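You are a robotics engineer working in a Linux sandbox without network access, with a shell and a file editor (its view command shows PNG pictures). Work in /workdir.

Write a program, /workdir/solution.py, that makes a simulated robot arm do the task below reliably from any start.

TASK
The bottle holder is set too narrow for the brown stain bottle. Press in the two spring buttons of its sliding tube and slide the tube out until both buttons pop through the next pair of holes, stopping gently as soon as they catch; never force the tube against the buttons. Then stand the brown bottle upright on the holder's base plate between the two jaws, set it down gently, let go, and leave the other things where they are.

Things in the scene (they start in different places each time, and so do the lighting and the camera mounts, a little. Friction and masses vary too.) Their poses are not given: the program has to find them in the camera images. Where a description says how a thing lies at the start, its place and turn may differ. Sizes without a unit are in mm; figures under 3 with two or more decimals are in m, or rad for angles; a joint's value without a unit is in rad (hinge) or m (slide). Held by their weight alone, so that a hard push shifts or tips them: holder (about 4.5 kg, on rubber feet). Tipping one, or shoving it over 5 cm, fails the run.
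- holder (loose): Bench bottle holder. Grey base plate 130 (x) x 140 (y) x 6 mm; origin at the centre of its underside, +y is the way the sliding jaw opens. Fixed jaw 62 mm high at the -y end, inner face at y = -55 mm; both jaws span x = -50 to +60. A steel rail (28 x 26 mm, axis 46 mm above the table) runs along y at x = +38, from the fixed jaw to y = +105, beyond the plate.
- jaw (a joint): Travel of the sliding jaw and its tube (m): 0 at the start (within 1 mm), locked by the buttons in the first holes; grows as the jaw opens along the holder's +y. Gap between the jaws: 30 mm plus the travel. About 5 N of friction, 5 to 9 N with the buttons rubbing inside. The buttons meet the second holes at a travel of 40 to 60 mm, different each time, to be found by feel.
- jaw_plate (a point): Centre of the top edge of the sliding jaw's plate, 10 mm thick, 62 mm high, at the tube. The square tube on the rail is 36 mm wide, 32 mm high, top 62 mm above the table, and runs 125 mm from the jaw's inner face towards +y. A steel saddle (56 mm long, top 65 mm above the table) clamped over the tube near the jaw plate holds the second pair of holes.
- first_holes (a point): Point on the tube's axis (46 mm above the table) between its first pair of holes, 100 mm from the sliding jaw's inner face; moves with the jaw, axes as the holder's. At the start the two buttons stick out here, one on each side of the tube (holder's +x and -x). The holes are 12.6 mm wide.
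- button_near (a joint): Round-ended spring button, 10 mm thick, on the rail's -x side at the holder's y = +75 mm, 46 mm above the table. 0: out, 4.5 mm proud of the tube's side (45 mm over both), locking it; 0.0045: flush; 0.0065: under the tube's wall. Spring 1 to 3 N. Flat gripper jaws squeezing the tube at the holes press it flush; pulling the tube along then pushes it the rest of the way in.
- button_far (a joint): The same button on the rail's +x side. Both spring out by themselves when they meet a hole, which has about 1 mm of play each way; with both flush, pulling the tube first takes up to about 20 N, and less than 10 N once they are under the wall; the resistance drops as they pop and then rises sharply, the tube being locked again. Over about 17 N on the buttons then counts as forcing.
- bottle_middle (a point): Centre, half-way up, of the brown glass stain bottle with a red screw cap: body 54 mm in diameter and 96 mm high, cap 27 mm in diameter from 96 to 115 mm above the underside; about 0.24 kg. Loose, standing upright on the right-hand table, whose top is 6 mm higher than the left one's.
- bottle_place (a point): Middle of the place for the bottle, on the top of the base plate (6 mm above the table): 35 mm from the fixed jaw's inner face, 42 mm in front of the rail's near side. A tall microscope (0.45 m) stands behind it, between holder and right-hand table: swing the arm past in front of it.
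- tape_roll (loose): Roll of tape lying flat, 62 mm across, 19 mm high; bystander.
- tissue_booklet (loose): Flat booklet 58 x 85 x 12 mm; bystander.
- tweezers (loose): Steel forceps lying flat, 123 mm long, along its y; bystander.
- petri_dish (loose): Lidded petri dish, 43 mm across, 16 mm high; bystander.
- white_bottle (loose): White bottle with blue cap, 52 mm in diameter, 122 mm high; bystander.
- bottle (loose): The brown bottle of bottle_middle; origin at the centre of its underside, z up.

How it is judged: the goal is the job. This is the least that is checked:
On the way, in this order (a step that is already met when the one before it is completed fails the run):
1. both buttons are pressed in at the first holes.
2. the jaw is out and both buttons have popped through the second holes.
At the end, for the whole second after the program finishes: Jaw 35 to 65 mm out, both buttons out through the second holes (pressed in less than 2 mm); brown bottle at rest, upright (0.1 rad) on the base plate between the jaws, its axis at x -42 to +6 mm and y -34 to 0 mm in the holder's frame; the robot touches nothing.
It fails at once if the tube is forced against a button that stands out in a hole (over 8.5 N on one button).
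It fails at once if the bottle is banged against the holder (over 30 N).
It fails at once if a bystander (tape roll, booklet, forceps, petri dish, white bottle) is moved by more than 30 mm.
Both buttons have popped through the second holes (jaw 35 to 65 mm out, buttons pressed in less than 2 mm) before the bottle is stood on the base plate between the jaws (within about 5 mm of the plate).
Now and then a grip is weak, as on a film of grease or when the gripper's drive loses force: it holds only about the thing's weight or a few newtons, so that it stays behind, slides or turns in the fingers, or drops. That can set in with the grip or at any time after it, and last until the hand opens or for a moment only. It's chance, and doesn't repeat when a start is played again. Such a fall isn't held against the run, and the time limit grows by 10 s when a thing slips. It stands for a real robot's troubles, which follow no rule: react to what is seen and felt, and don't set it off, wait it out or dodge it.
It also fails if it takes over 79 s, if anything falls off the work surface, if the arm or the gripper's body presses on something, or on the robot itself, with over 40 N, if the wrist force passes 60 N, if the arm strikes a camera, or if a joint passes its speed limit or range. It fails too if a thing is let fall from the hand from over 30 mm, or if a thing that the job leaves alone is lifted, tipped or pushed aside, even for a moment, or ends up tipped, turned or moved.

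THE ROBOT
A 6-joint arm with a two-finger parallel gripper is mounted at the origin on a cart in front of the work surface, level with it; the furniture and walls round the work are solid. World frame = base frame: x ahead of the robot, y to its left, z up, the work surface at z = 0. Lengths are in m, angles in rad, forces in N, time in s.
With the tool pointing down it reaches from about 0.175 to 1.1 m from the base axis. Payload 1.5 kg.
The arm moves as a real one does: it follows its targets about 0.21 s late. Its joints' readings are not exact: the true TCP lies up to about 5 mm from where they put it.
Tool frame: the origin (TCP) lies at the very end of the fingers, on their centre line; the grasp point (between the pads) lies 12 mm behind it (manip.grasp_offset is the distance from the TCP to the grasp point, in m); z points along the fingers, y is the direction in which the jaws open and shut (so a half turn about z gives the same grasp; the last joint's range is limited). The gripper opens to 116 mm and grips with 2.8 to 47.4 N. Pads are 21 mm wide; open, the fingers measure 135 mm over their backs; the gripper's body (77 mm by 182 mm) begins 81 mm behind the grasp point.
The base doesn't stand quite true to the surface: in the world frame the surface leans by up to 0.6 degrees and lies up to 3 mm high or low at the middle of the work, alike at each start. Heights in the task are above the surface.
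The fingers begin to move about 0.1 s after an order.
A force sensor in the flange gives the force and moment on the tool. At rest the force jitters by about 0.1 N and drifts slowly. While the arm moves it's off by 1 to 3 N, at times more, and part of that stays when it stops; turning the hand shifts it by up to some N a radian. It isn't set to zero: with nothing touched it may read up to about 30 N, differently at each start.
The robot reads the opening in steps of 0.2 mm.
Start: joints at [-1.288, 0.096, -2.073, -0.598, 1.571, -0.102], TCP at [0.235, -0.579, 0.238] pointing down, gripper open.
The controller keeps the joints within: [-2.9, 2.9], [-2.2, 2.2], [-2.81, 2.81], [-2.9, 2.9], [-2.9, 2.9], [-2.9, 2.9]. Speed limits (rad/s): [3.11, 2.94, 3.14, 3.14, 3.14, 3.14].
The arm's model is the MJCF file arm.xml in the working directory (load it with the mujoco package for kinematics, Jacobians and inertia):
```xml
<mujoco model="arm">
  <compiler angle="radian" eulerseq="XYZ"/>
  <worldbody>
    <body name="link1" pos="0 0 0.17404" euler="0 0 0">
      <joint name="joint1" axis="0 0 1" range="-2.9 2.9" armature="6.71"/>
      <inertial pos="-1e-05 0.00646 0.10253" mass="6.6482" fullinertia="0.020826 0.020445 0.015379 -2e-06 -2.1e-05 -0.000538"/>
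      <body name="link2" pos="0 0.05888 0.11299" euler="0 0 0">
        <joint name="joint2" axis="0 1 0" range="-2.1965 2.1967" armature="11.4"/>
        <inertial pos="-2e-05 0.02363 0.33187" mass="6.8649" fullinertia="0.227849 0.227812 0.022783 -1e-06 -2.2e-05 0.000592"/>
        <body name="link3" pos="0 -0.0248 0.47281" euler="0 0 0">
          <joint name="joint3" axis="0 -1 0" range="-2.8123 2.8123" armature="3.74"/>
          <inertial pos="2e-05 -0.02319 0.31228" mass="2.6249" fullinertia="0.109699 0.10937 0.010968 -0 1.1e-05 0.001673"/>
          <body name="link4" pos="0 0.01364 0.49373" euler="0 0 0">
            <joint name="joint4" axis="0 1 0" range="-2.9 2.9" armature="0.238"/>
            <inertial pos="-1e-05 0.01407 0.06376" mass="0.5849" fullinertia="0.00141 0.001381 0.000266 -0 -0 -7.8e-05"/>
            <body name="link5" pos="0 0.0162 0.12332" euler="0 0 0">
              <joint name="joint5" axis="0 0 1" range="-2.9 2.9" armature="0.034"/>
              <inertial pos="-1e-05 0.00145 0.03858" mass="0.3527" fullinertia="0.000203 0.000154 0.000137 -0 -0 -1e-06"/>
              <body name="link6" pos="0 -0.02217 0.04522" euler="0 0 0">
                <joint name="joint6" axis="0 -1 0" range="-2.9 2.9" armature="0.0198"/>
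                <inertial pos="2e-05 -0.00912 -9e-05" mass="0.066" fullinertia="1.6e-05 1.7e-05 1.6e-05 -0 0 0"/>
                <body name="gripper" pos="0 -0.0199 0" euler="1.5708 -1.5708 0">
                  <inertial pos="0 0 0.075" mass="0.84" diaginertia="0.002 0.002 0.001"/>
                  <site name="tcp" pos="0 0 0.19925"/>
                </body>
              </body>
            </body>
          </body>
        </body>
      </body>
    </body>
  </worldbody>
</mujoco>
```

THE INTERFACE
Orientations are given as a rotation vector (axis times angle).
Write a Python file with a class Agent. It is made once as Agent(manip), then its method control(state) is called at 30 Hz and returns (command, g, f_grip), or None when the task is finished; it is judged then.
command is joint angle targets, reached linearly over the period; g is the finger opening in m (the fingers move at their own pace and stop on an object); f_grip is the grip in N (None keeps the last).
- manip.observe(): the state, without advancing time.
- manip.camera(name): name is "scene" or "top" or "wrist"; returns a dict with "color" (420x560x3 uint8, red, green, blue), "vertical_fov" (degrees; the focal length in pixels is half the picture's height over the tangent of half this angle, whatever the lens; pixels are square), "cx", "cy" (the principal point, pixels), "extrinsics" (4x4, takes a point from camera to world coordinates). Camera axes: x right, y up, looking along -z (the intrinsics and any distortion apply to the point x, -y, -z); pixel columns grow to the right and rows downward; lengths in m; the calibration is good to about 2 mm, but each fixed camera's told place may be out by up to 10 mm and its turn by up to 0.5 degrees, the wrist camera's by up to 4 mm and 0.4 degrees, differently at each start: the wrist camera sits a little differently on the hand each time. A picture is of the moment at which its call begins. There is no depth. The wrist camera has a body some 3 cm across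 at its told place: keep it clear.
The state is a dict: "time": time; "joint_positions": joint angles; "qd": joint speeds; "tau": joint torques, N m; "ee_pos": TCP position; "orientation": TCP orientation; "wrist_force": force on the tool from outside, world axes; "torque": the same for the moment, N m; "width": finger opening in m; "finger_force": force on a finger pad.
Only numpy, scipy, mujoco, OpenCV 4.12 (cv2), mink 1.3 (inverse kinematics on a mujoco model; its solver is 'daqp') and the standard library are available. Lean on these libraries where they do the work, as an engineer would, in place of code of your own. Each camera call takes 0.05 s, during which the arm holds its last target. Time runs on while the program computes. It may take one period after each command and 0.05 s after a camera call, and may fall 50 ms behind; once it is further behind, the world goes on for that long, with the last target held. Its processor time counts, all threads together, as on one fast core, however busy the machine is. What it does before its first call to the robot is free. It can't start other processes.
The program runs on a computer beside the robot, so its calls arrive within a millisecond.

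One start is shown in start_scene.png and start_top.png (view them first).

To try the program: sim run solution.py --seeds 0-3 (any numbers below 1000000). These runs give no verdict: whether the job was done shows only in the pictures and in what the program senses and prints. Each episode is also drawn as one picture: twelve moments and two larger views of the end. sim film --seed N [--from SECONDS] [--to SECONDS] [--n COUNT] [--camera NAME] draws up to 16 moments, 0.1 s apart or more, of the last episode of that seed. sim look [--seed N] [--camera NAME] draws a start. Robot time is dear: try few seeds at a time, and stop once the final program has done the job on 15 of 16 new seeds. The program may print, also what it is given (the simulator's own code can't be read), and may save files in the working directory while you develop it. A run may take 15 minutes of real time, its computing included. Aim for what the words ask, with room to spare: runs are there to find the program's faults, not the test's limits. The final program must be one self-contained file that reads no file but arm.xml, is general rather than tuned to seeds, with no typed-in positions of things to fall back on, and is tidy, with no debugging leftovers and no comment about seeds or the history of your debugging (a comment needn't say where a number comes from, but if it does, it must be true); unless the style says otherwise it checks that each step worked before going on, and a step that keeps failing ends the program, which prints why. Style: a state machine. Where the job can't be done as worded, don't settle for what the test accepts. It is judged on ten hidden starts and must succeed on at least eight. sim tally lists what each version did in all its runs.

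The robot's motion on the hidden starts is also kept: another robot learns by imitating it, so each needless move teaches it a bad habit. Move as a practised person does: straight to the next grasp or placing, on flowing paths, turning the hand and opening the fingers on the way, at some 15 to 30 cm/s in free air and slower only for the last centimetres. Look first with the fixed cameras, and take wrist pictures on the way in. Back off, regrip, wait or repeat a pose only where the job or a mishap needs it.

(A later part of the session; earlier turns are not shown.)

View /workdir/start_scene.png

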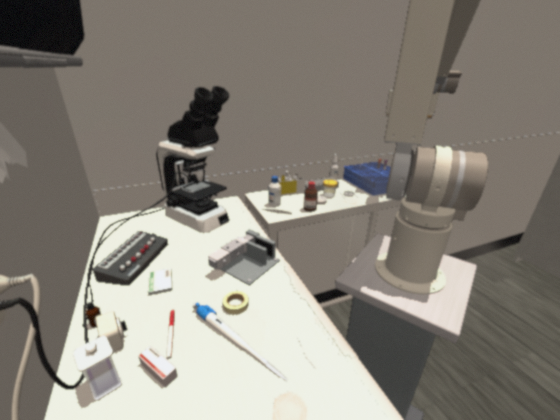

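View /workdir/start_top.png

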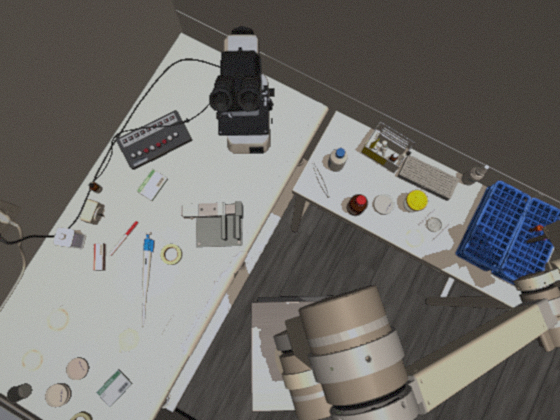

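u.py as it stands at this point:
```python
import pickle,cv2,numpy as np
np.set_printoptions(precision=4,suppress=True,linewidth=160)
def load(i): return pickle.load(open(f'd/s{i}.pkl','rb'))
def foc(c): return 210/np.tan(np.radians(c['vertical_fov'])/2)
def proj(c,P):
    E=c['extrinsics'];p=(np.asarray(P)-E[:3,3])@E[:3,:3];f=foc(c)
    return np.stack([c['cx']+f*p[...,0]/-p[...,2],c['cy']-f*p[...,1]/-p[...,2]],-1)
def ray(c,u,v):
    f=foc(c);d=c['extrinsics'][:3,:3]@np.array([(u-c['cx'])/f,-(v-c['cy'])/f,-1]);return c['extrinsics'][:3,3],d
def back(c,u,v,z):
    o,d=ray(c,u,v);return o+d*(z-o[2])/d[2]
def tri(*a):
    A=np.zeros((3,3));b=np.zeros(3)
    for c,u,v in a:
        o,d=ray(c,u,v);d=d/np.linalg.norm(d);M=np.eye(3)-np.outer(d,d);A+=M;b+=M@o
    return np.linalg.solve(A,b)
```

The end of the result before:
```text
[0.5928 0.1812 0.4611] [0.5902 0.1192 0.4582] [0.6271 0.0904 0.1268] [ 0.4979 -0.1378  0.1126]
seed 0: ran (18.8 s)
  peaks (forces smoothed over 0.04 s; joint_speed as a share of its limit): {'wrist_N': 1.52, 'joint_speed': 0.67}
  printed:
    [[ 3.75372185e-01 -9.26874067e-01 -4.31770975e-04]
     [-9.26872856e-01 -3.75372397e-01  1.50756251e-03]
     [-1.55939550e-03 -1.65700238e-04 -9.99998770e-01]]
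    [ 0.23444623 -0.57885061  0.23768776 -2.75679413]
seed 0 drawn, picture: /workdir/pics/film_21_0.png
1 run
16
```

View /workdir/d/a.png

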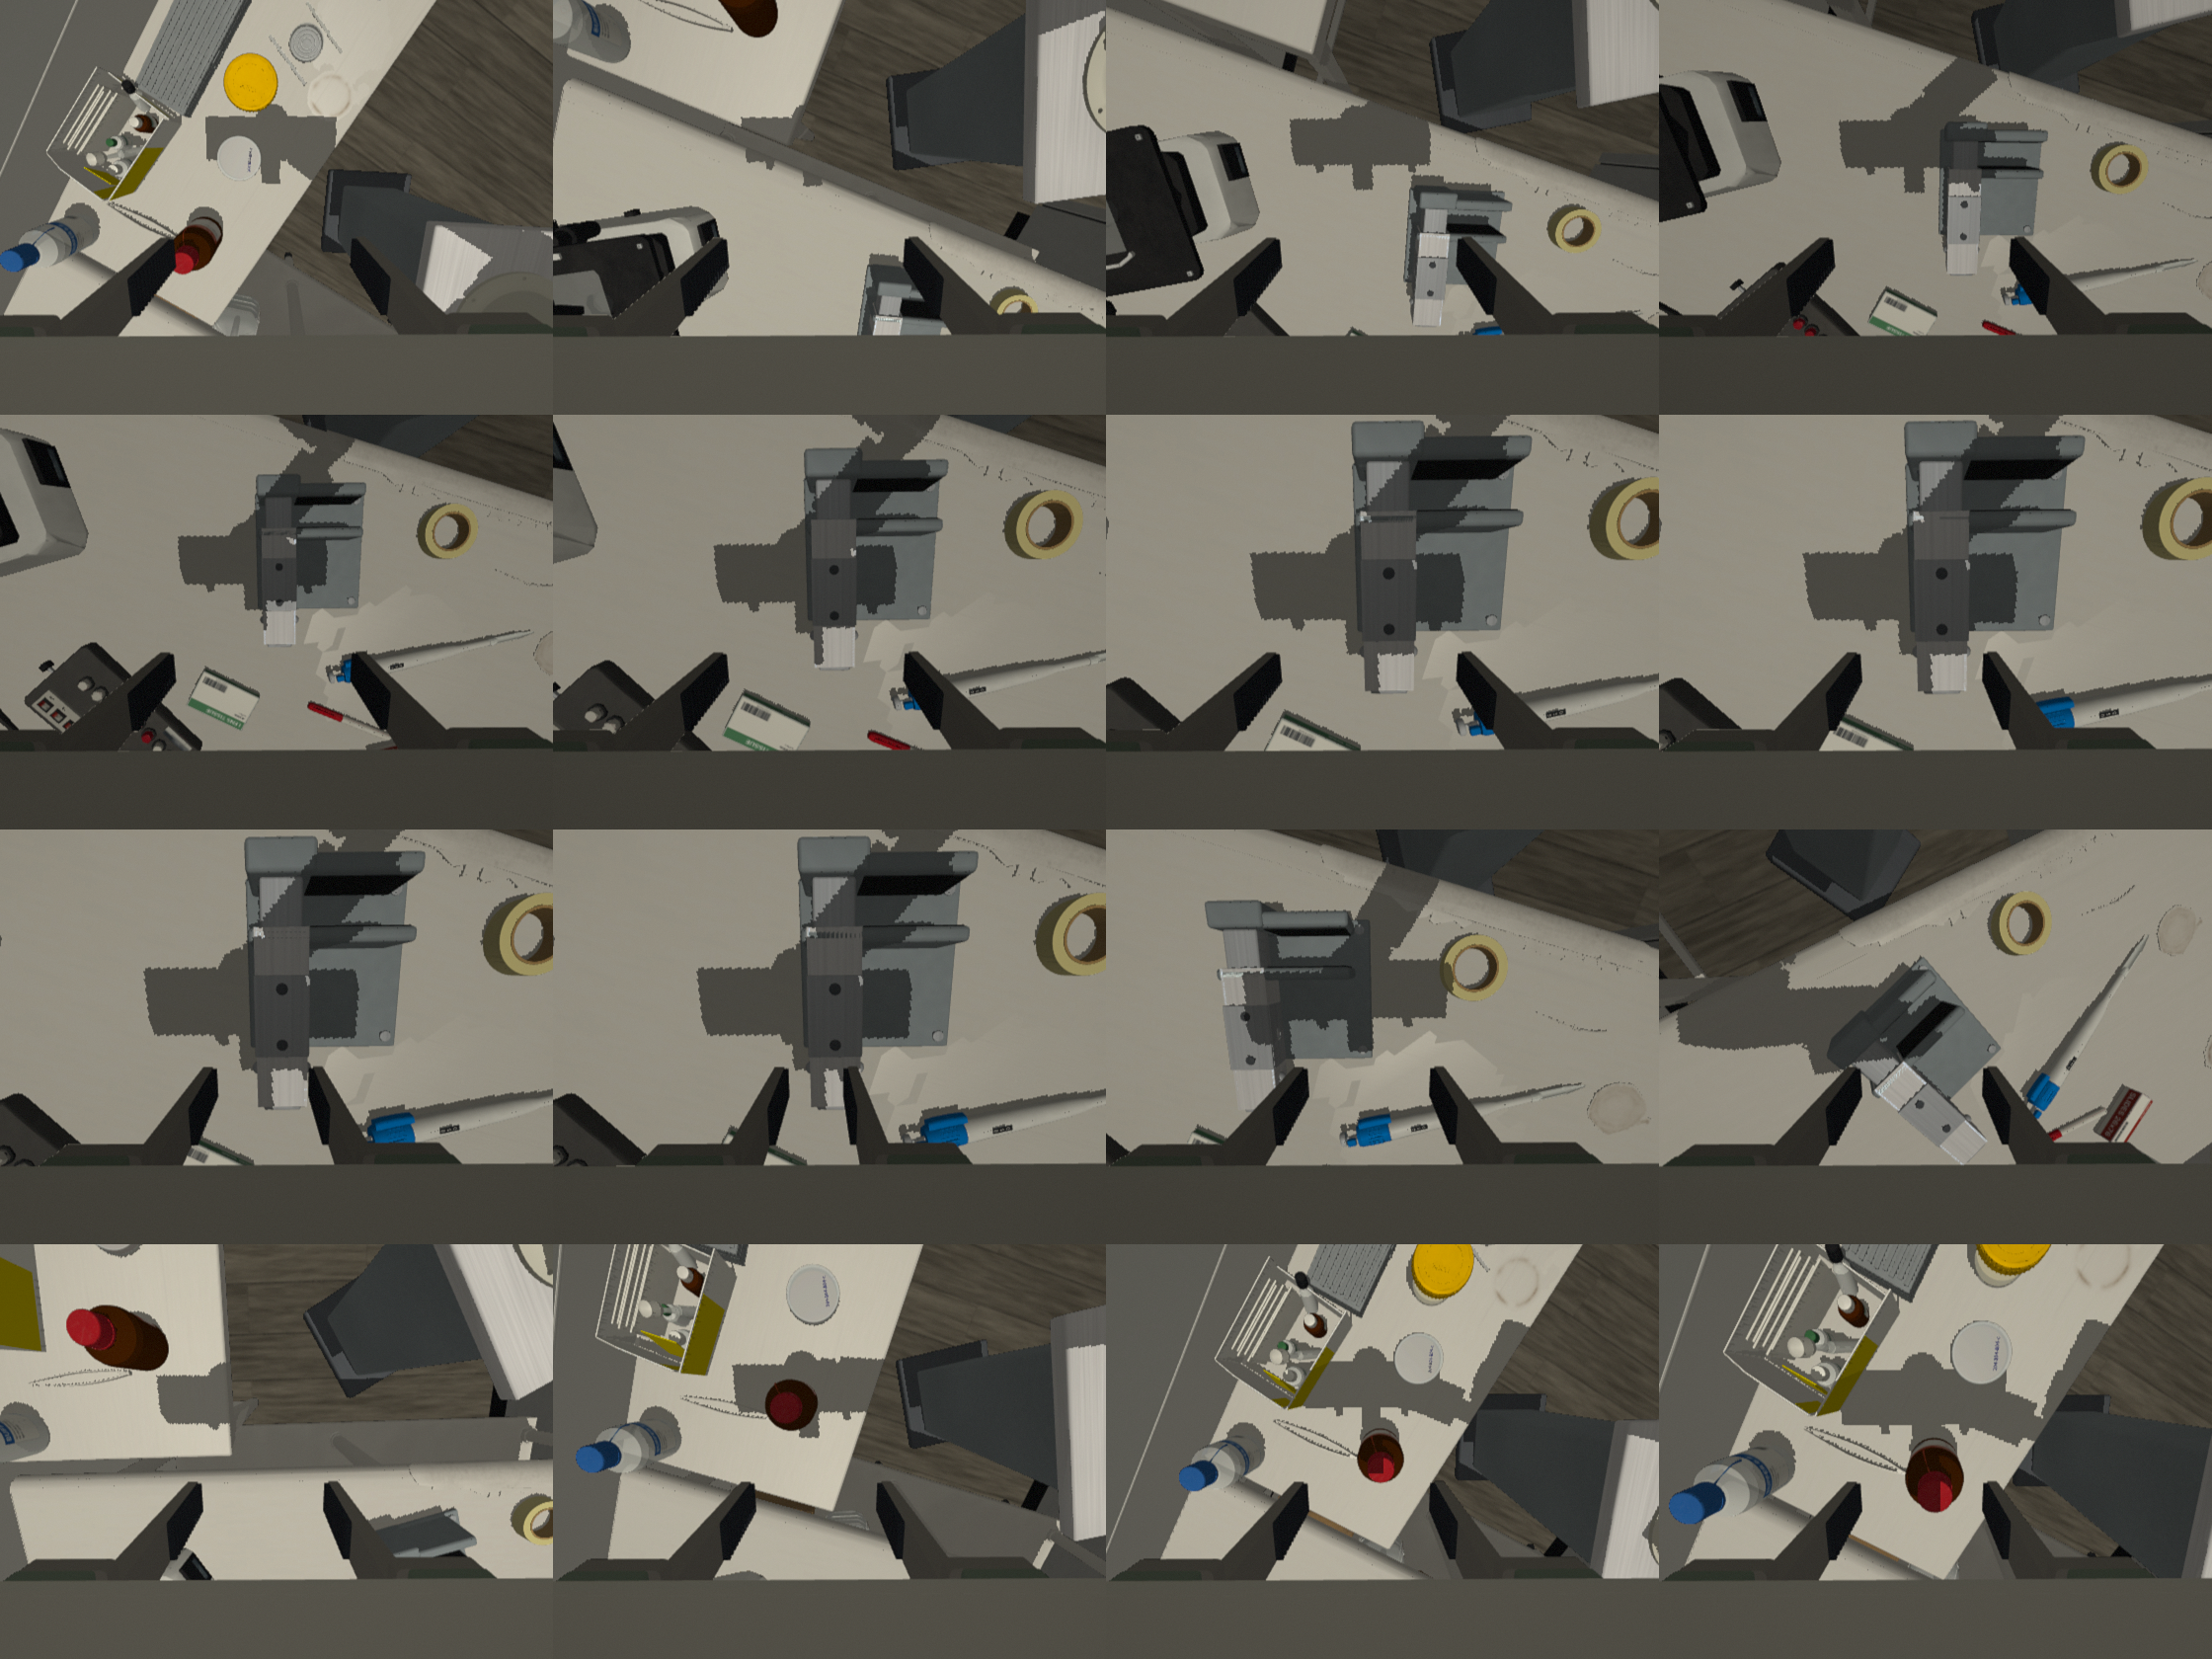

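```bash
cd /workdir; python - <<'E'
from u import *
log,p=pickle.load(open('d/ex.pkl','rb'))
def z(c,x0,y0,w,h,k=3):
    im=c['color'][y0:y0+h,x0:x0+w,::-1];im=(255*(im/255.)**.6).astype('u1')
    im=cv2.resize(im,None,fx=k,fy=k,interpolation=cv2.INTER_NEAREST)
    for x in range(0,w,20): cv2.putText(im,str(x+x0),(x*k,10),0,.35,(0,0,255));cv2.line(im,(x*k,10),(x*k,18),(0,0,255))
    for y in range(0,h,20): cv2.putText(im,str(y+y0),(0,y*k),0,.35,(0,0,255));cv2.line(im,(0,y*k),(28,y*k),(0,0,255))
    return im
cv2.imwrite('d/a.png',np.vstack([np.hstack([z(p[7],160,0,320,330),z(p[10],60,30,320,330)]),np.hstack([z(p[11],120,60,320,300),z(p[3],180,60,320,300)])]))
# lag
t=np.array([l[0]['time'] for l in log]);q=np.array([l[0]['joint_positions'] for l in log]);qc=np.array([l[2] for l in log])
for lag in np.arange(.18,.3,.01): print(round(lag,2),[round(float(np.std(np.interp(t-lag,t,qc[:,j])-q[:,j])),4) for j in range(6)])
print(np.diff(t)[50:60])
for l in log[::12]: print(round(l[0]['time'],2),l[0]['ee_pos']-l[1][:3],l[0]['wrist_force'],l[0]['width'],l[2][[0,5]])
for c in p: print(c['extrinsics'][:3,3]-c['st']['ee_pos'])
E
```

View /workdir/d/a.png

```text
0.18 [0.0207, 0.0108, 0.0096, 0.0076, 0.0067, 0.0354]
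0.19 [0.0174, 0.0093, 0.0086, 0.0066, 0.0057, 0.0304]
0.2 [0.0141, 0.0079, 0.0076, 0.0057, 0.0048, 0.0255]
0.21 [0.0109, 0.0065, 0.0067, 0.0048, 0.004, 0.021]
0.22 [0.008, 0.0053, 0.0058, 0.0041, 0.0034, 0.0171]
0.23 [0.0058, 0.0043, 0.005, 0.0036, 0.0033, 0.0141]
0.24 [0.0052, 0.0039, 0.0044, 0.0034, 0.0035, 0.0129]
0.25 [0.0066, 0.0041, 0.004, 0.0036, 0.004, 0.0139]
0.26 [0.0093, 0.0049, 0.0038, 0.0041, 0.0048, 0.0167]
0.27 [0.0123, 0.0061, 0.0041, 0.0049, 0.0057, 0.0206]
0.28 [0.0155, 0.0074, 0.0046, 0.0057, 0.0067, 0.0249]
0.29 [0.0188, 0.0088, 0.0052, 0.0066, 0.0077, 0.0297]
[0.0333 0.0333 0.0334 0.0333 0.0833 0.0334 0.0333 0.0333 0.0334 0.0333]
0.0 [-0. -0. -0.] [ 2.8602  4.7353 -7.883 ] 0.11596 [-1.2885 -0.1025]
0.4 [-0.0087 -0.0149  0.0007] [ 2.2248  4.1449 -7.3375] 0.11596 [-1.2672 -0.0672]
0.8 [-0.0257 -0.0479 -0.0012] [ 2.0944  4.5693 -8.9683] 0.11596 [-1.1622  0.1017]
1.2 [-0.0362 -0.0868  0.0012] [ 4.8559  5.3813 -8.9399] 0.11596 [-0.9293  0.4487]
1.6 [-0.0324 -0.1086  0.0037] [ 4.764   5.6508 -7.9725] 0.11596 [-0.5546  0.9606]
2.05 [-0.0154 -0.1009  0.0066] [ 7.5645  3.0539 -8.1304] 0.11596 [-0.1266  1.5148]
2.45 [-0.0056 -0.0915  0.0052] [ 5.8771  4.5642 -8.6435] 0.11596 [0.2208 1.9547]
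2.9 [ 0.0045 -0.063   0.0057] [ 7.4892  1.8332 -7.7378] 0.11596 [0.4455 2.2334]
3.4 [ 0.0027 -0.0261  0.0026] [ 5.5215  2.6925 -7.7475] 0.11596 [0.562  2.3727]
3.8 [ 0.0028 -0.0079  0.0012] [ 7.043   2.0171 -7.7625] 0.11596 [0.597  2.4127]
4.2 [ 0.0001 -0.0005  0.0001] [ 7.0412  2.9728 -8.0653] 0.11596 [0.5981 2.4139]
4.6 [ 0.     -0.0001  0.0001] [ 7.2193  2.6666 -8.4553] 0.11596 [0.5981 2.4139]
5.05 [0.004  0.0028 0.0354] [ 7.1352  2.3314 -7.3113] 0.11596 [0.5981 2.4139]
5.45 [0.002  0.0014 0.0105] [ 6.531   2.7684 -7.9407] 0.11596 [0.5981 2.4139]
5.85 [0.0007 0.0005 0.0014] [ 7.051   2.6578 -8.2195] 0.11596 [0.5981 2.4139]
6.3 [0.     0.0001 0.0067] [ 6.875   2.9135 -8.4458] 0.11596 [0.5981 2.4139]
6.7 [-0.      0.      0.0187] [ 8.5394  2.7924 -7.5362] 0.11596 [0.5981 2.4139]
7.1 [-0.0002 -0.0001  0.0005] [ 6.4899  3.0165 -8.0026] 0.11596 [0.5981 2.4139]
7.5 [0.0002 0.0002 0.0003] [ 7.4348  2.5382 -8.217 ] 0.11596 [0.5981 2.4139]
7.95 [0.0001 0.0001 0.0001] [ 7.7916  3.1205 -8.4009] 0.083402 [0.5981 2.4139]
8.4 [0.0001 0.0001 0.0001] [ 7.7242  2.9025 -8.3569] 0.080057 [0.5981 2.4139]
8.8 [-0.0005 -0.0003 -0.0004] [ 7.1536  2.7697 -8.24  ] 0.059987 [0.5981 2.4139]
9.25 [-0.0005 -0.0003 -0.0004] [ 6.9638  2.8198 -8.1389] 0.051959 [0.5981 2.4139]
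9.65 [-0.0005 -0.0003 -0.0004] [ 6.9863  2.5781 -8.1237] 0.035903 [0.5981 2.4139]
10.1 [ 0.0223 -0.0016 -0.0109] [ 8.1739  3.0374 -7.5011] 0.056642 [0.6263 2.4421]
10.5 [ 0.045  -0.0011 -0.0169] [ 7.2004  1.8662 -6.9822] 0.080057 [0.7306 2.5464]
10.9 [ 0.0035  0.0004 -0.0009] [ 7.4063  2.507  -8.4958] 0.080057 [0.7524 2.5682]
11.3 [ 0.0004 -0.0002 -0.0004] [ 6.2902  2.2207 -8.7921] 0.080057 [0.7524 2.5682]
11.75 [-0.006   0.0015 -0.    ] [ 7.3772  1.4209 -8.1958] 0.080057 [0.7412 2.8088]
12.15 [ 0.0019 -0.0182 -0.0002] [10.7241  0.2426 -8.9209] 0.080057 [0.4276 2.9   ]
12.55 [ 0.0307 -0.0824 -0.0002] [ 8.9093 -1.6774 -8.3755] 0.080057 [0.3587 2.9   ]
12.95 [ 0.0325 -0.0874 -0.0001] [ 8.9631 -2.6773 -9.0584] 0.080057 [0.3587 2.9   ]
13.4 [ 0.0281 -0.0748 -0.0022] [ 7.9805 -1.8868 -9.1907] 0.080057 [0.3559 2.9   ]
13.8 [ 0.0007 -0.0043 -0.0118] [ 8.4783 -3.4614 -8.029 ] 0.080057 [0.3431 2.9   ]
14.2 [-0.0331  0.0925 -0.0176] [ 7.9103 -0.0994 -8.3365] 0.080057 [0.0753 2.3275]
14.65 [-0.0262  0.0675 -0.0127] [ 7.6807  0.198  -7.5568] 0.080057 [-0.2496  1.5626]
15.1 [-0.0133  0.0291 -0.0056] [ 5.7853  4.1698 -7.2376] 0.080057 [-0.3779  1.2142]
15.5 [-0.0034  0.003  -0.0008] [ 5.3457  3.306  -7.7287] 0.080057 [-0.3891  1.1817]
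15.9 [-0.0003  0.0005 -0.0002] [ 5.1896  4.5553 -8.4413] 0.080057 [-0.3891  1.1817]
16.35 [-0.0001  0.      0.022 ] [ 3.891   3.3919 -7.8944] 0.080057 [-0.3891  1.1817]
16.75 [ 0.0021 -0.0009  0.0213] [ 4.9212  4.0009 -8.1749] 0.080057 [-0.3891  1.1817]
17.15 [ 0.0007 -0.0003  0.0014] [ 5.148   3.9953 -7.2293] 0.080057 [-0.3891  1.1817]
[-0.005  -0.0684  0.1788]
[-0.0163 -0.0675  0.1785]
[-0.0204 -0.0663  0.1785]
[-0.0227 -0.0655  0.1785]
[-0.0244 -0.0651  0.1784]
[-0.0245 -0.0652  0.1784]
[-0.0245 -0.0652  0.1784]
[-0.0244 -0.0651  0.1784]
[-0.0242 -0.065   0.1785]
[-0.0242 -0.065   0.1785]
[-0.0244 -0.0651  0.1785]
[-0.0342 -0.0729  0.1738]
[-0.0424 -0.0552  0.1784]
[-0.0227 -0.0658  0.1784]
[-0.0079 -0.0691  0.1784]
[-0.0079 -0.069   0.1785]
```

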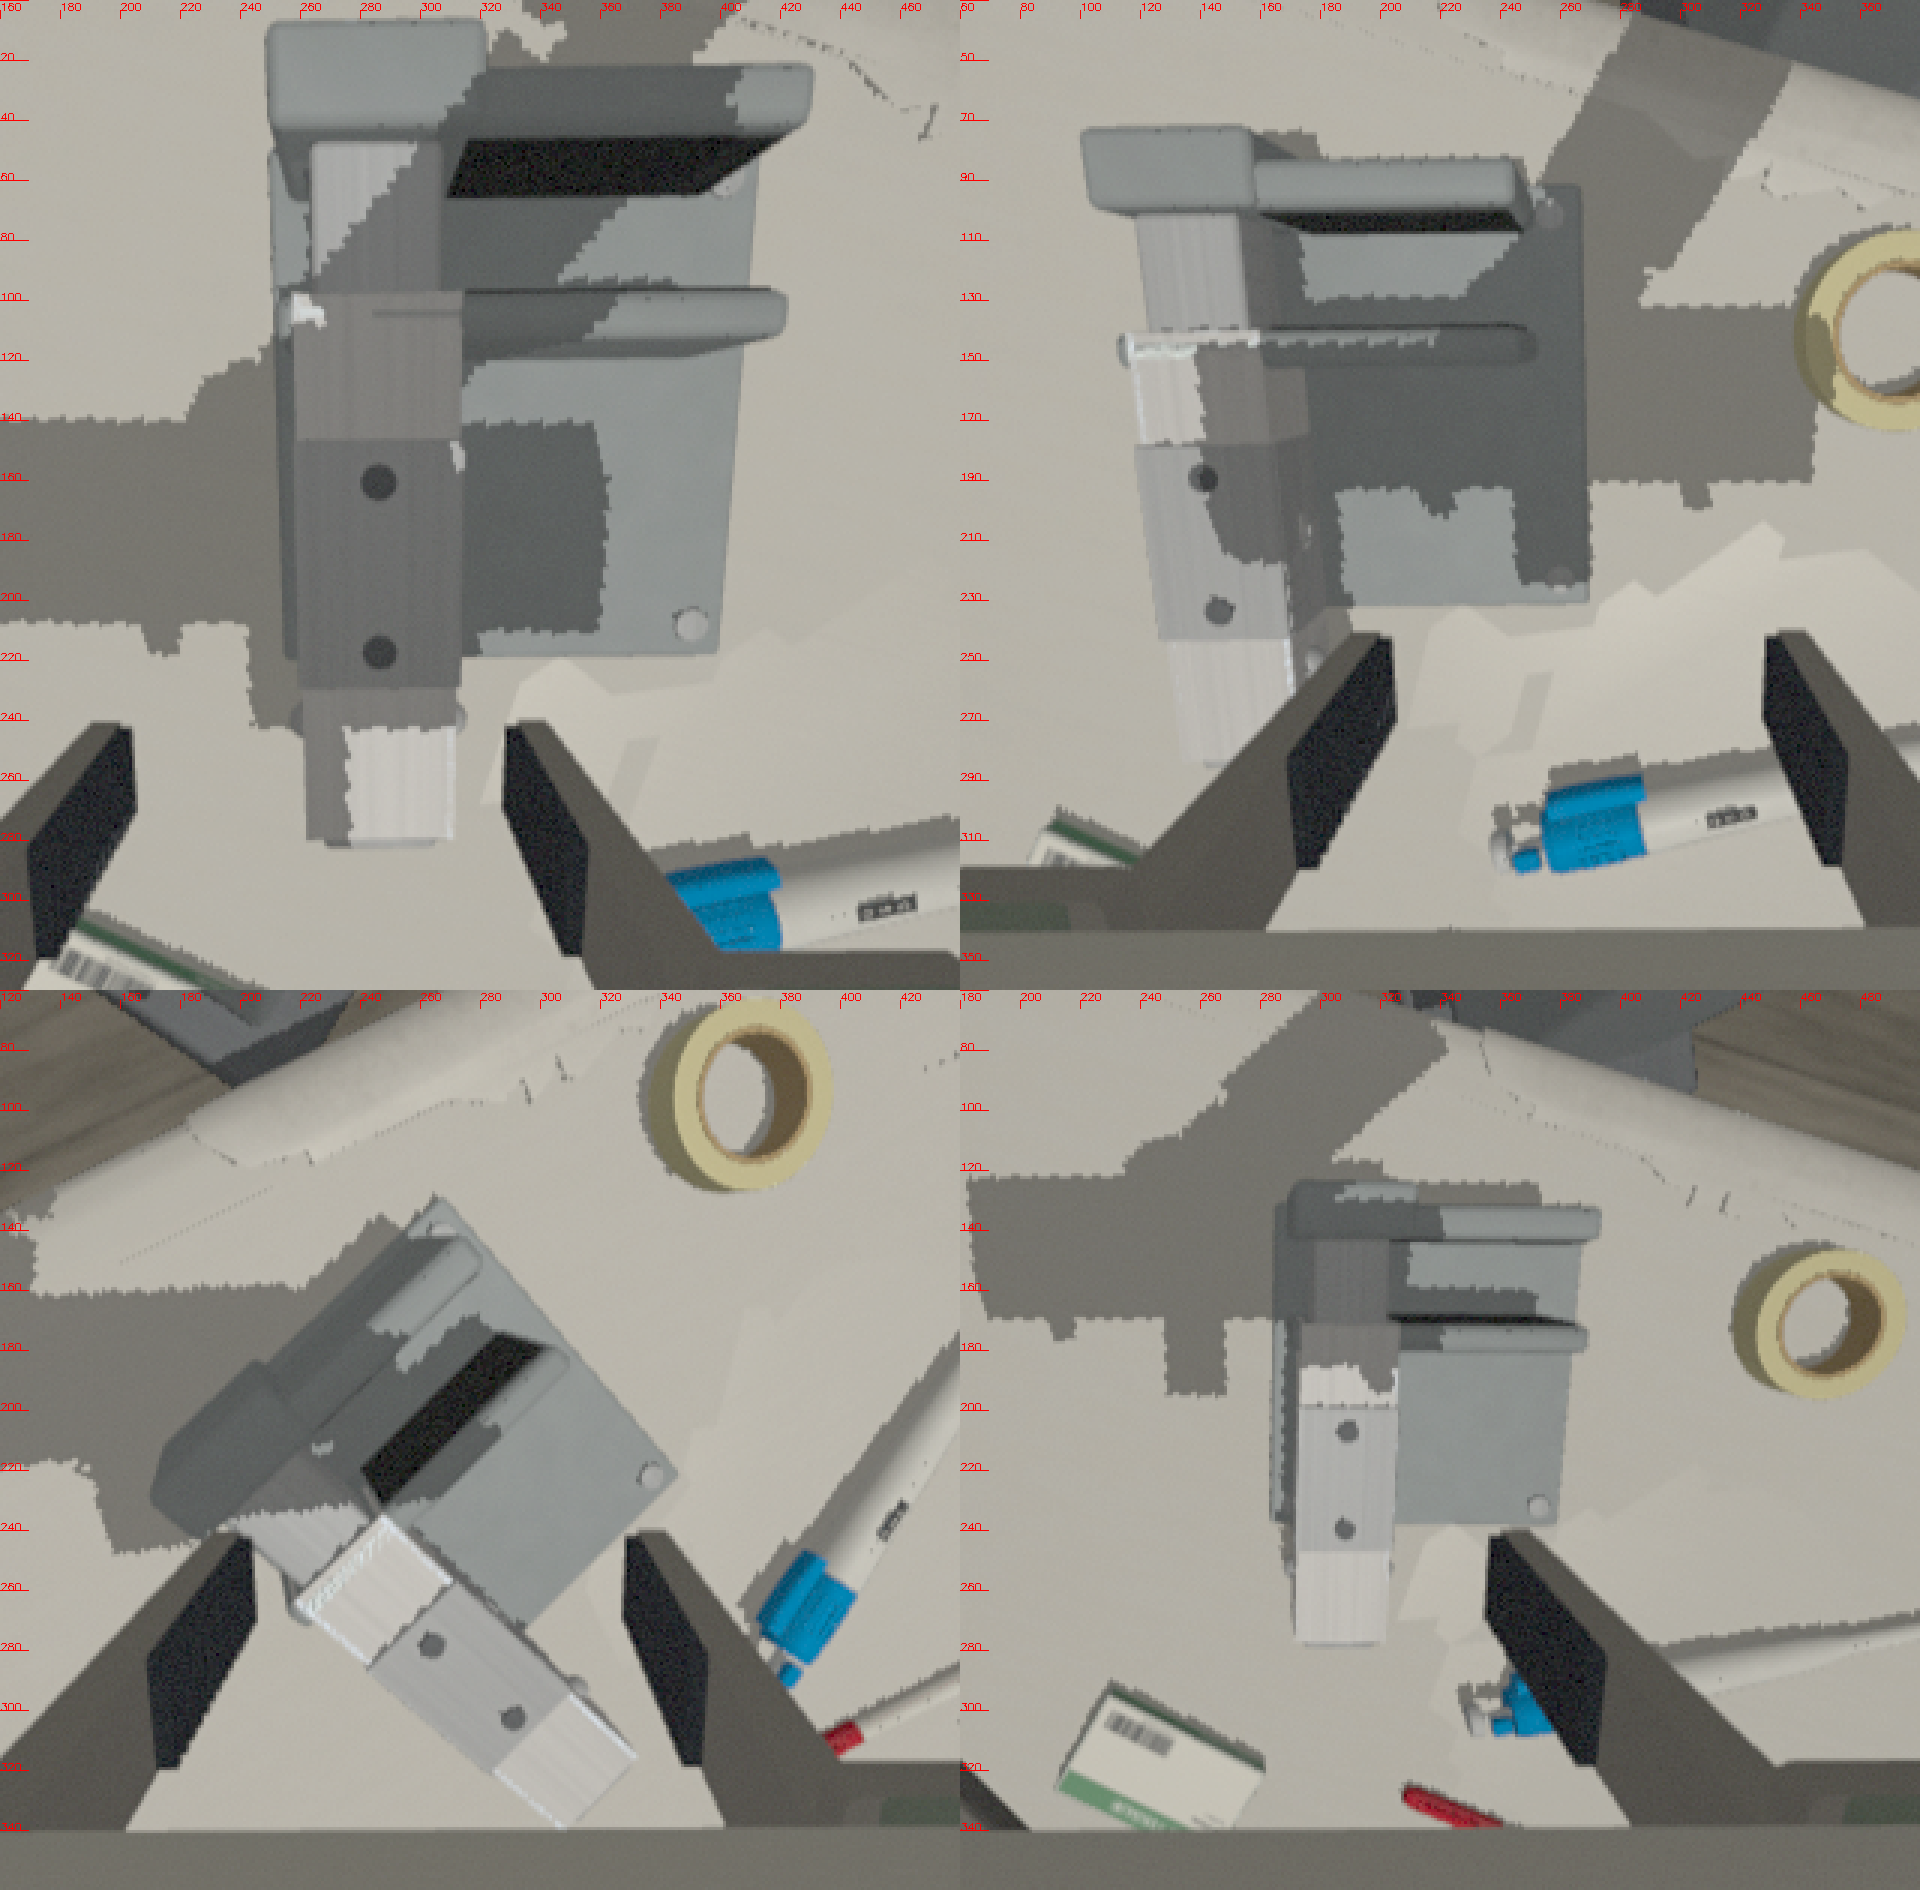

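```bash
cd /workdir; cat >> u.py <<'E'
def zoom(c,x0,y0,w,h,k=3,step=20,g=.6):
    im=c['color'][y0:y0+h,x0:x0+w,::-1];im=(255*(im/255.)**g).astype('u1')
    im=cv2.resize(im,None,fx=k,fy=k,interpolation=cv2.INTER_NEAREST)
    for x in range(0,w,step): cv2.putText(im,str(x+x0),(x*k,10),0,.35,(0,0,255));cv2.line(im,(x*k+k//2,10),(x*k+k//2,18),(0,0,255))
    for y in range(0,h,step): cv2.putText(im,str(y+y0),(0,y*k),0,.35,(0,0,255));cv2.line(im,(0,y*k+k//2),(28,y*k+k//2),(0,0,255))
    return im
E
python - <<'E'
from u import *
from scipy.spatial.transform import Rotation as Ro
log,p=pickle.load(open('d/ex.pkl','rb'))
cv2.imwrite('d/a.png',np.vstack([np.hstack([zoom(p[i],a,230,100,110,8,10),zoom(p[i],b,230,100,110,8,10)]) for i,a,b in((6,100,340),(11,130,310))]))
for c in p[4:10]:
    T=np.eye(4);T[:3,:3]=Ro.from_rotvec(c['st']['orientation']).as_matrix();T[:3,3]=c['st']['ee_pos']
    M=np.linalg.inv(T)@c['extrinsics'];print(M[:3].ravel(),c['st']['width'])
E
```

View /workdir/d/a.png

```text
[ 0.001   0.9721  0.2345  0.0691  1.     -0.001  -0.0004  0.0079 -0.0002  0.2345 -0.9721 -0.1784] 0.11596
[ 0.001   0.9721  0.2345  0.0691  1.     -0.001  -0.0004  0.0079 -0.0002  0.2345 -0.9721 -0.1784] 0.11596
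[ 0.001   0.9721  0.2345  0.0691  1.     -0.001  -0.0004  0.0079 -0.0002  0.2345 -0.9721 -0.1784] 0.11596
[ 0.001   0.9721  0.2345  0.0691  1.     -0.001  -0.0004  0.0079 -0.0002  0.2345 -0.9721 -0.1784] 0.080057
[ 0.001   0.9721  0.2345  0.0691  1.     -0.001  -0.0004  0.0079 -0.0002  0.2345 -0.9721 -0.1784] 0.059987
[ 0.001   0.9721  0.2345  0.0691  1.     -0.001  -0.0004  0.0079 -0.0002  0.2345 -0.9721 -0.1784] 0.035903
```

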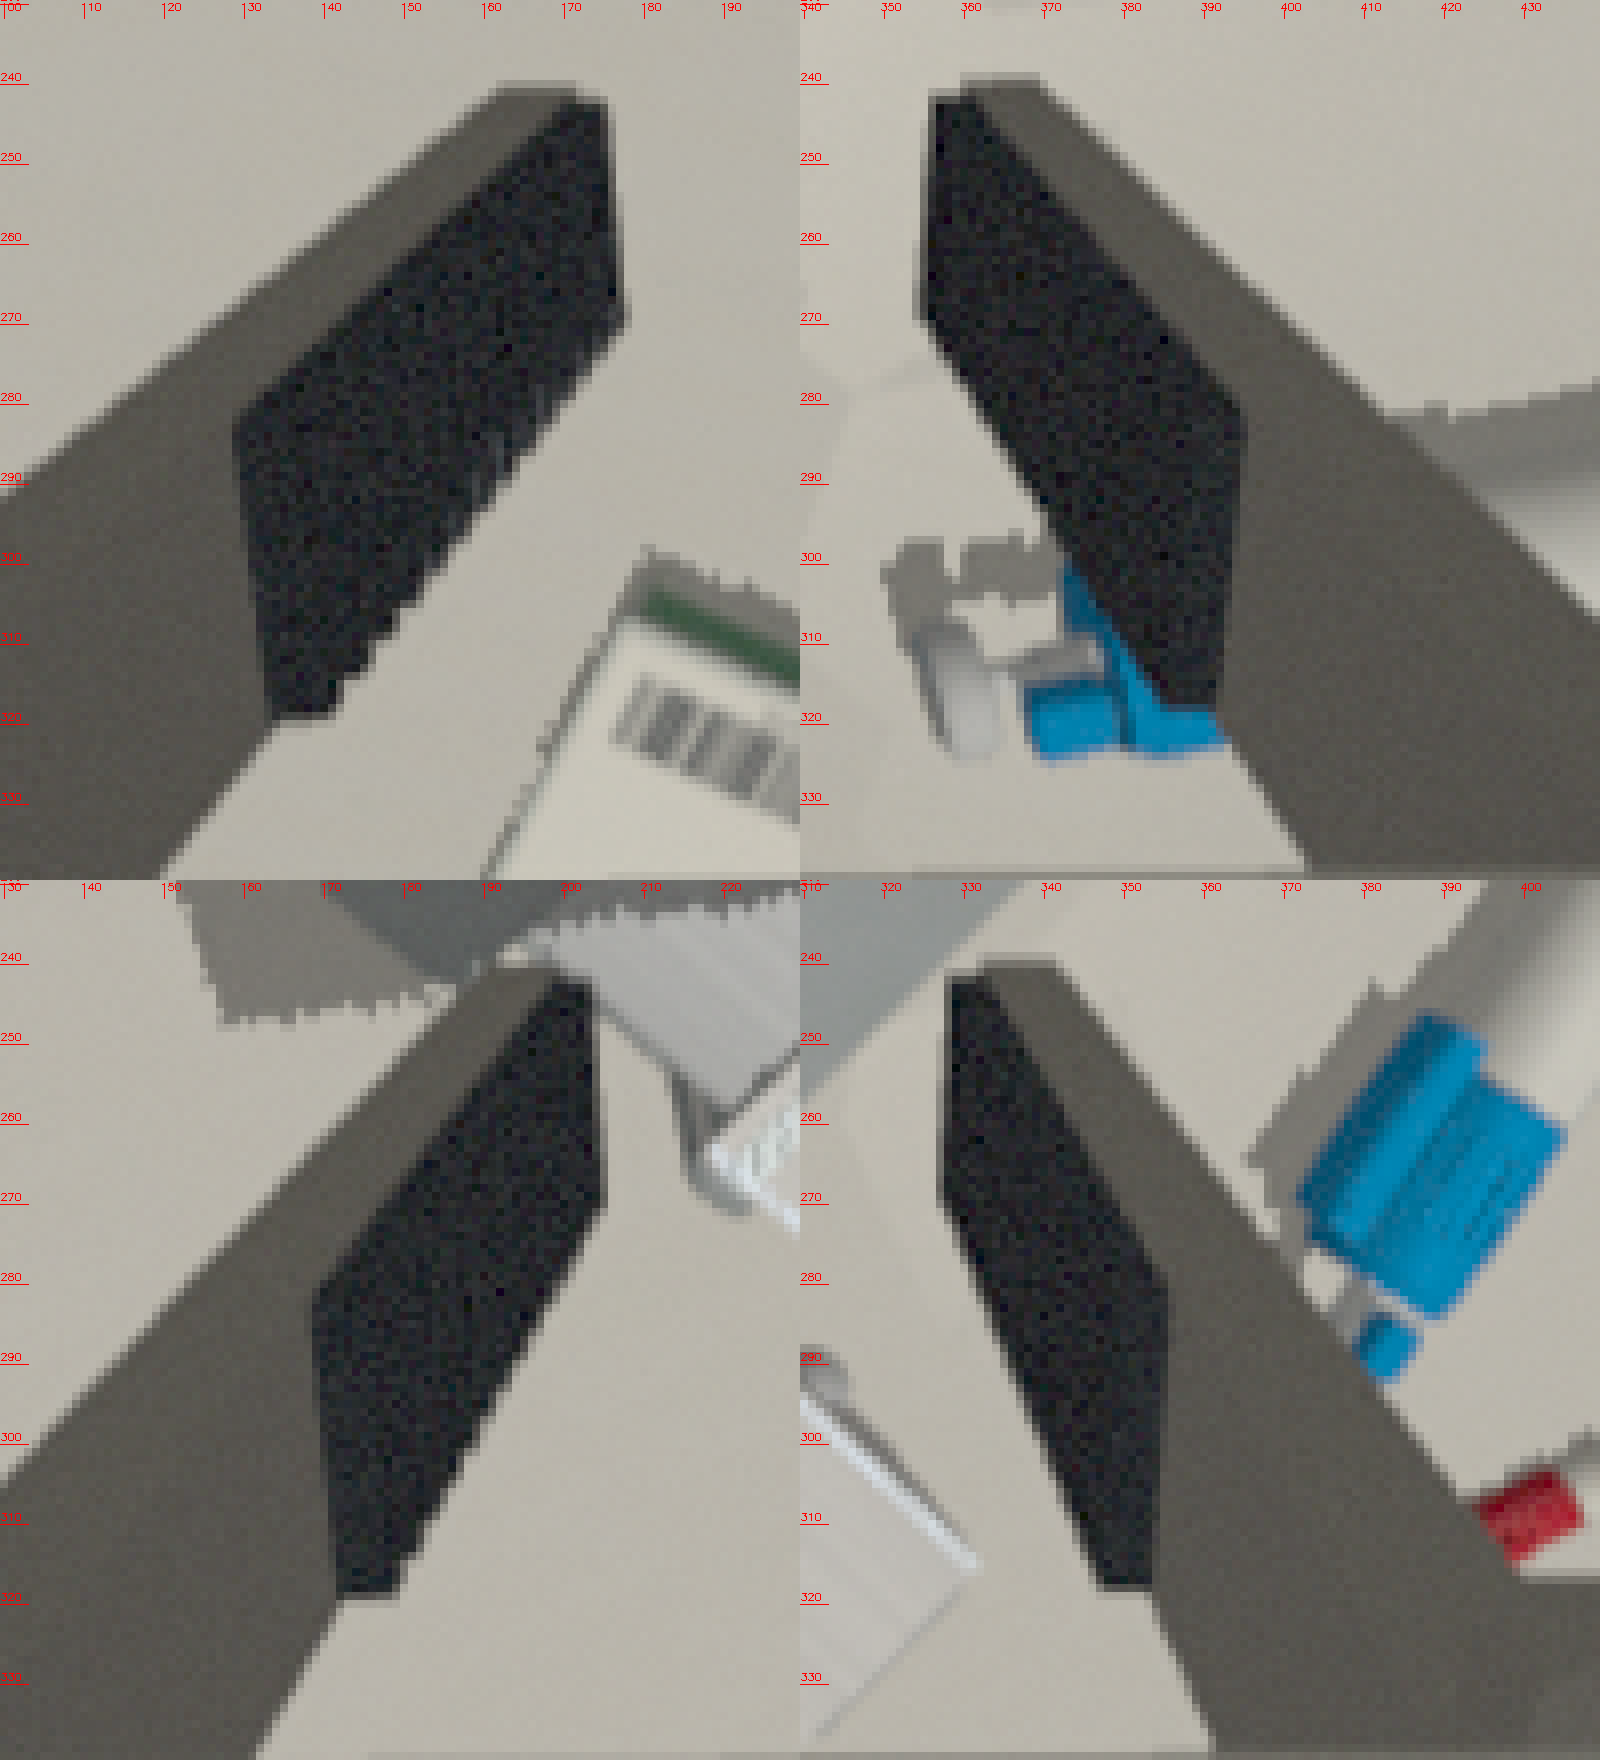

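```bash
cd /workdir; cat > fitgeo.py <<'E'
from u import *
from scipy.spatial.transform import Rotation as Ro
from scipy.optimize import least_squares
log,p=pickle.load(open('d/ex.pkl','rb'))
def Tof(c):
    T=np.eye(4);T[:3,:3]=Ro.from_rotvec(c['st']['orientation']).as_matrix();T[:3,3]=c['st']['ee_pos'];return T
M=np.linalg.inv(Tof(p[6]))@p[6]['extrinsics']
obs={.116:[(175.5,242),(177.7,270),(128.5,282),(133,319.3),(141,319.3),(355.7,241.3),(354,269.3),(395.5,281),(391.5,318),(384,318)],
.08:[(203.5,241.8),(205.3,269.8),(168.3,281.8),(171.5,319.2),(179,319.2),(327.6,241.3),(326.6,269.3),(355.5,281),(353.3,318.3),(346.3,318.3)]}
def cam(x):
    E=M.copy();E[:3,3]+=x[:3];E[:3,:3]=Ro.from_rotvec(x[3:6]).as_matrix()@M[:3,:3];return E
def res(x):
    c=dict(p[6]);c['extrinsics']=cam(x);L,t,a,e=x[6:];r=[]
    for w,o in obs.items():
        P=[(a*i,s*(w/2+e+t*j),-L*k) for s in(-1,1) for i,j,k in((1,0,0),(-1,0,0),(1,1,1),(-1,1,1),(-1,0,1))]
        r+=list((proj(c,P)-o).ravel())
    return np.r_[r,x[3:6]/.004*.3,x[:3]/.003*.3]
s=least_squares(res,[0]*6+[.045,.003,.0105,0],x_scale=.001);print(s.x*1000,np.std(s.fun))
E=cam(s.x)
def C(i):
    c=dict(p[i]);c['extrinsics']=Tof(c)@E;return c
a,b,c,d=C(7),C(10),C(11),C(3)
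pts={'screw1':[(a,286,161),(b,141.5,189.5),(c,263.5,278),(d,308.7,207)],'screw2':[(a,286.3,217.5),(b,146,233.5),(c,290.5,302.3),(d,308,239.3)],
'plate -x+y':[(a,399.3,217.5),(b,269.5,230.5),(c,345.5,221),(d,378.3,238)],'bolt':[(a,390.3,208),(b,259.5,222.5),(c,336.5,222),(d,372.5,231.7)],
'plate-x-y':[(b,266.5,91),(c,266,127.5)],'plate+x+y':[(a,254.3,219),(d,283,237.5)],
'post+x-y':[(a,248,6.5),(b,99.5,72.5)],'post-x-y':[(a,322,6),(b,157,71.5)],'post+x+y':[(a,249.5,43),(b,102,99.5)],
'fix-x-y':[(a,431.5,21),(b,244.5,83),(d,393.5,132)],'fix-x+y':[(a,429,42),(b,245,99),(d,393,142.5)],
'tube end -x':[(a,311,279),(d,319.5,277),(c,332,315)],'tube end +x':[(a,261.7,279.3),(d,291.5,277)],
'sad0+x':[(a,258,146.5),(b,118,178),(c,242,285.5)],'sad0-x':[(a,314.5,146),(c,270,257.5)],'sad1+x':[(a,260,229.5),(b,127,243.5),(c,284.5,320.5)],'sad1-x':[(a,313,229),(b,168.5,243),(c,310,294.5)],
'tube0-x':[(a,314.5,97),(b,159,140),(c,248,234.5)],'jaw-x':[(a,422.5,96.5),(b,246,139.5),(d,388.5,171)],
'rubtop':[(a,421,46),(b,241,100)],'rubbot':[(a,394,65),(b,245,107)]}
W={k:tri(*v) for k,v in pts.items()}
yaw=np.arctan2(*(W['plate+x+y']-W['plate -x+y'])[[1,0]]);R=Ro.from_euler('z',yaw).as_matrix();o=W['plate -x+y']-R@[-.065,.07,.006];print(yaw,o)
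for k,v in W.items(): print(k,((v-o)@R*1000).round(1))
for k,v,z in(('screw1',(286,161),.066),('screw2',(286.3,217.5),.066)): print(((back(a,*v,z+o[2])-o)@R*1000).round(1))
e,f=C(14),C(15);g=C(13)
E
python fitgeo.py
```

```text
[ 2.6429 -1.8237  3.4029 -5.2482 -1.9091  2.8898 53.9055  3.4195  9.615  -0.5607] 0.17718060642323907
-0.2546757255418341 [0.3505 0.3033 0.0033]
screw1 [39.3 16.9 64.5]
screw2 [38.4 54.4 66.1]
plate -x+y [-65.  70.   6.]
bolt [-54.8  60.3   9.6]
plate-x-y [-62.4 -69.4   1.2]
plate+x+y [64.4 70.  13.7]
post+x-y [ 63.  -72.5  61.7]
post-x-y [ 19.4 -73.5  61.4]
post+x+y [ 62.3 -52.7  63.9]
fix-x-y [-47.  -66.4  60.6]
fix-x+y [-47.4 -55.2  60.6]
tube end -x [ 20.5 101.8  63.1]
tube end +x [55.4 98.3 71.2]
sad0+x [57.4  7.8 64. ]
sad0-x [21.9  6.7 65.9]
sad1+x [55.7 63.8 66. ]
sad1-x [20.2 62.9 66.4]
tube0-x [ 21.8 -22.7  63. ]
jaw-x [-47.5 -24.4  59.1]
rubtop [-43.7 -53.9  57.6]
rubbot [-42.9 -52.7  17.6]
[39.5 16.5 66. ]
[38.7 54.5 66. ]
```

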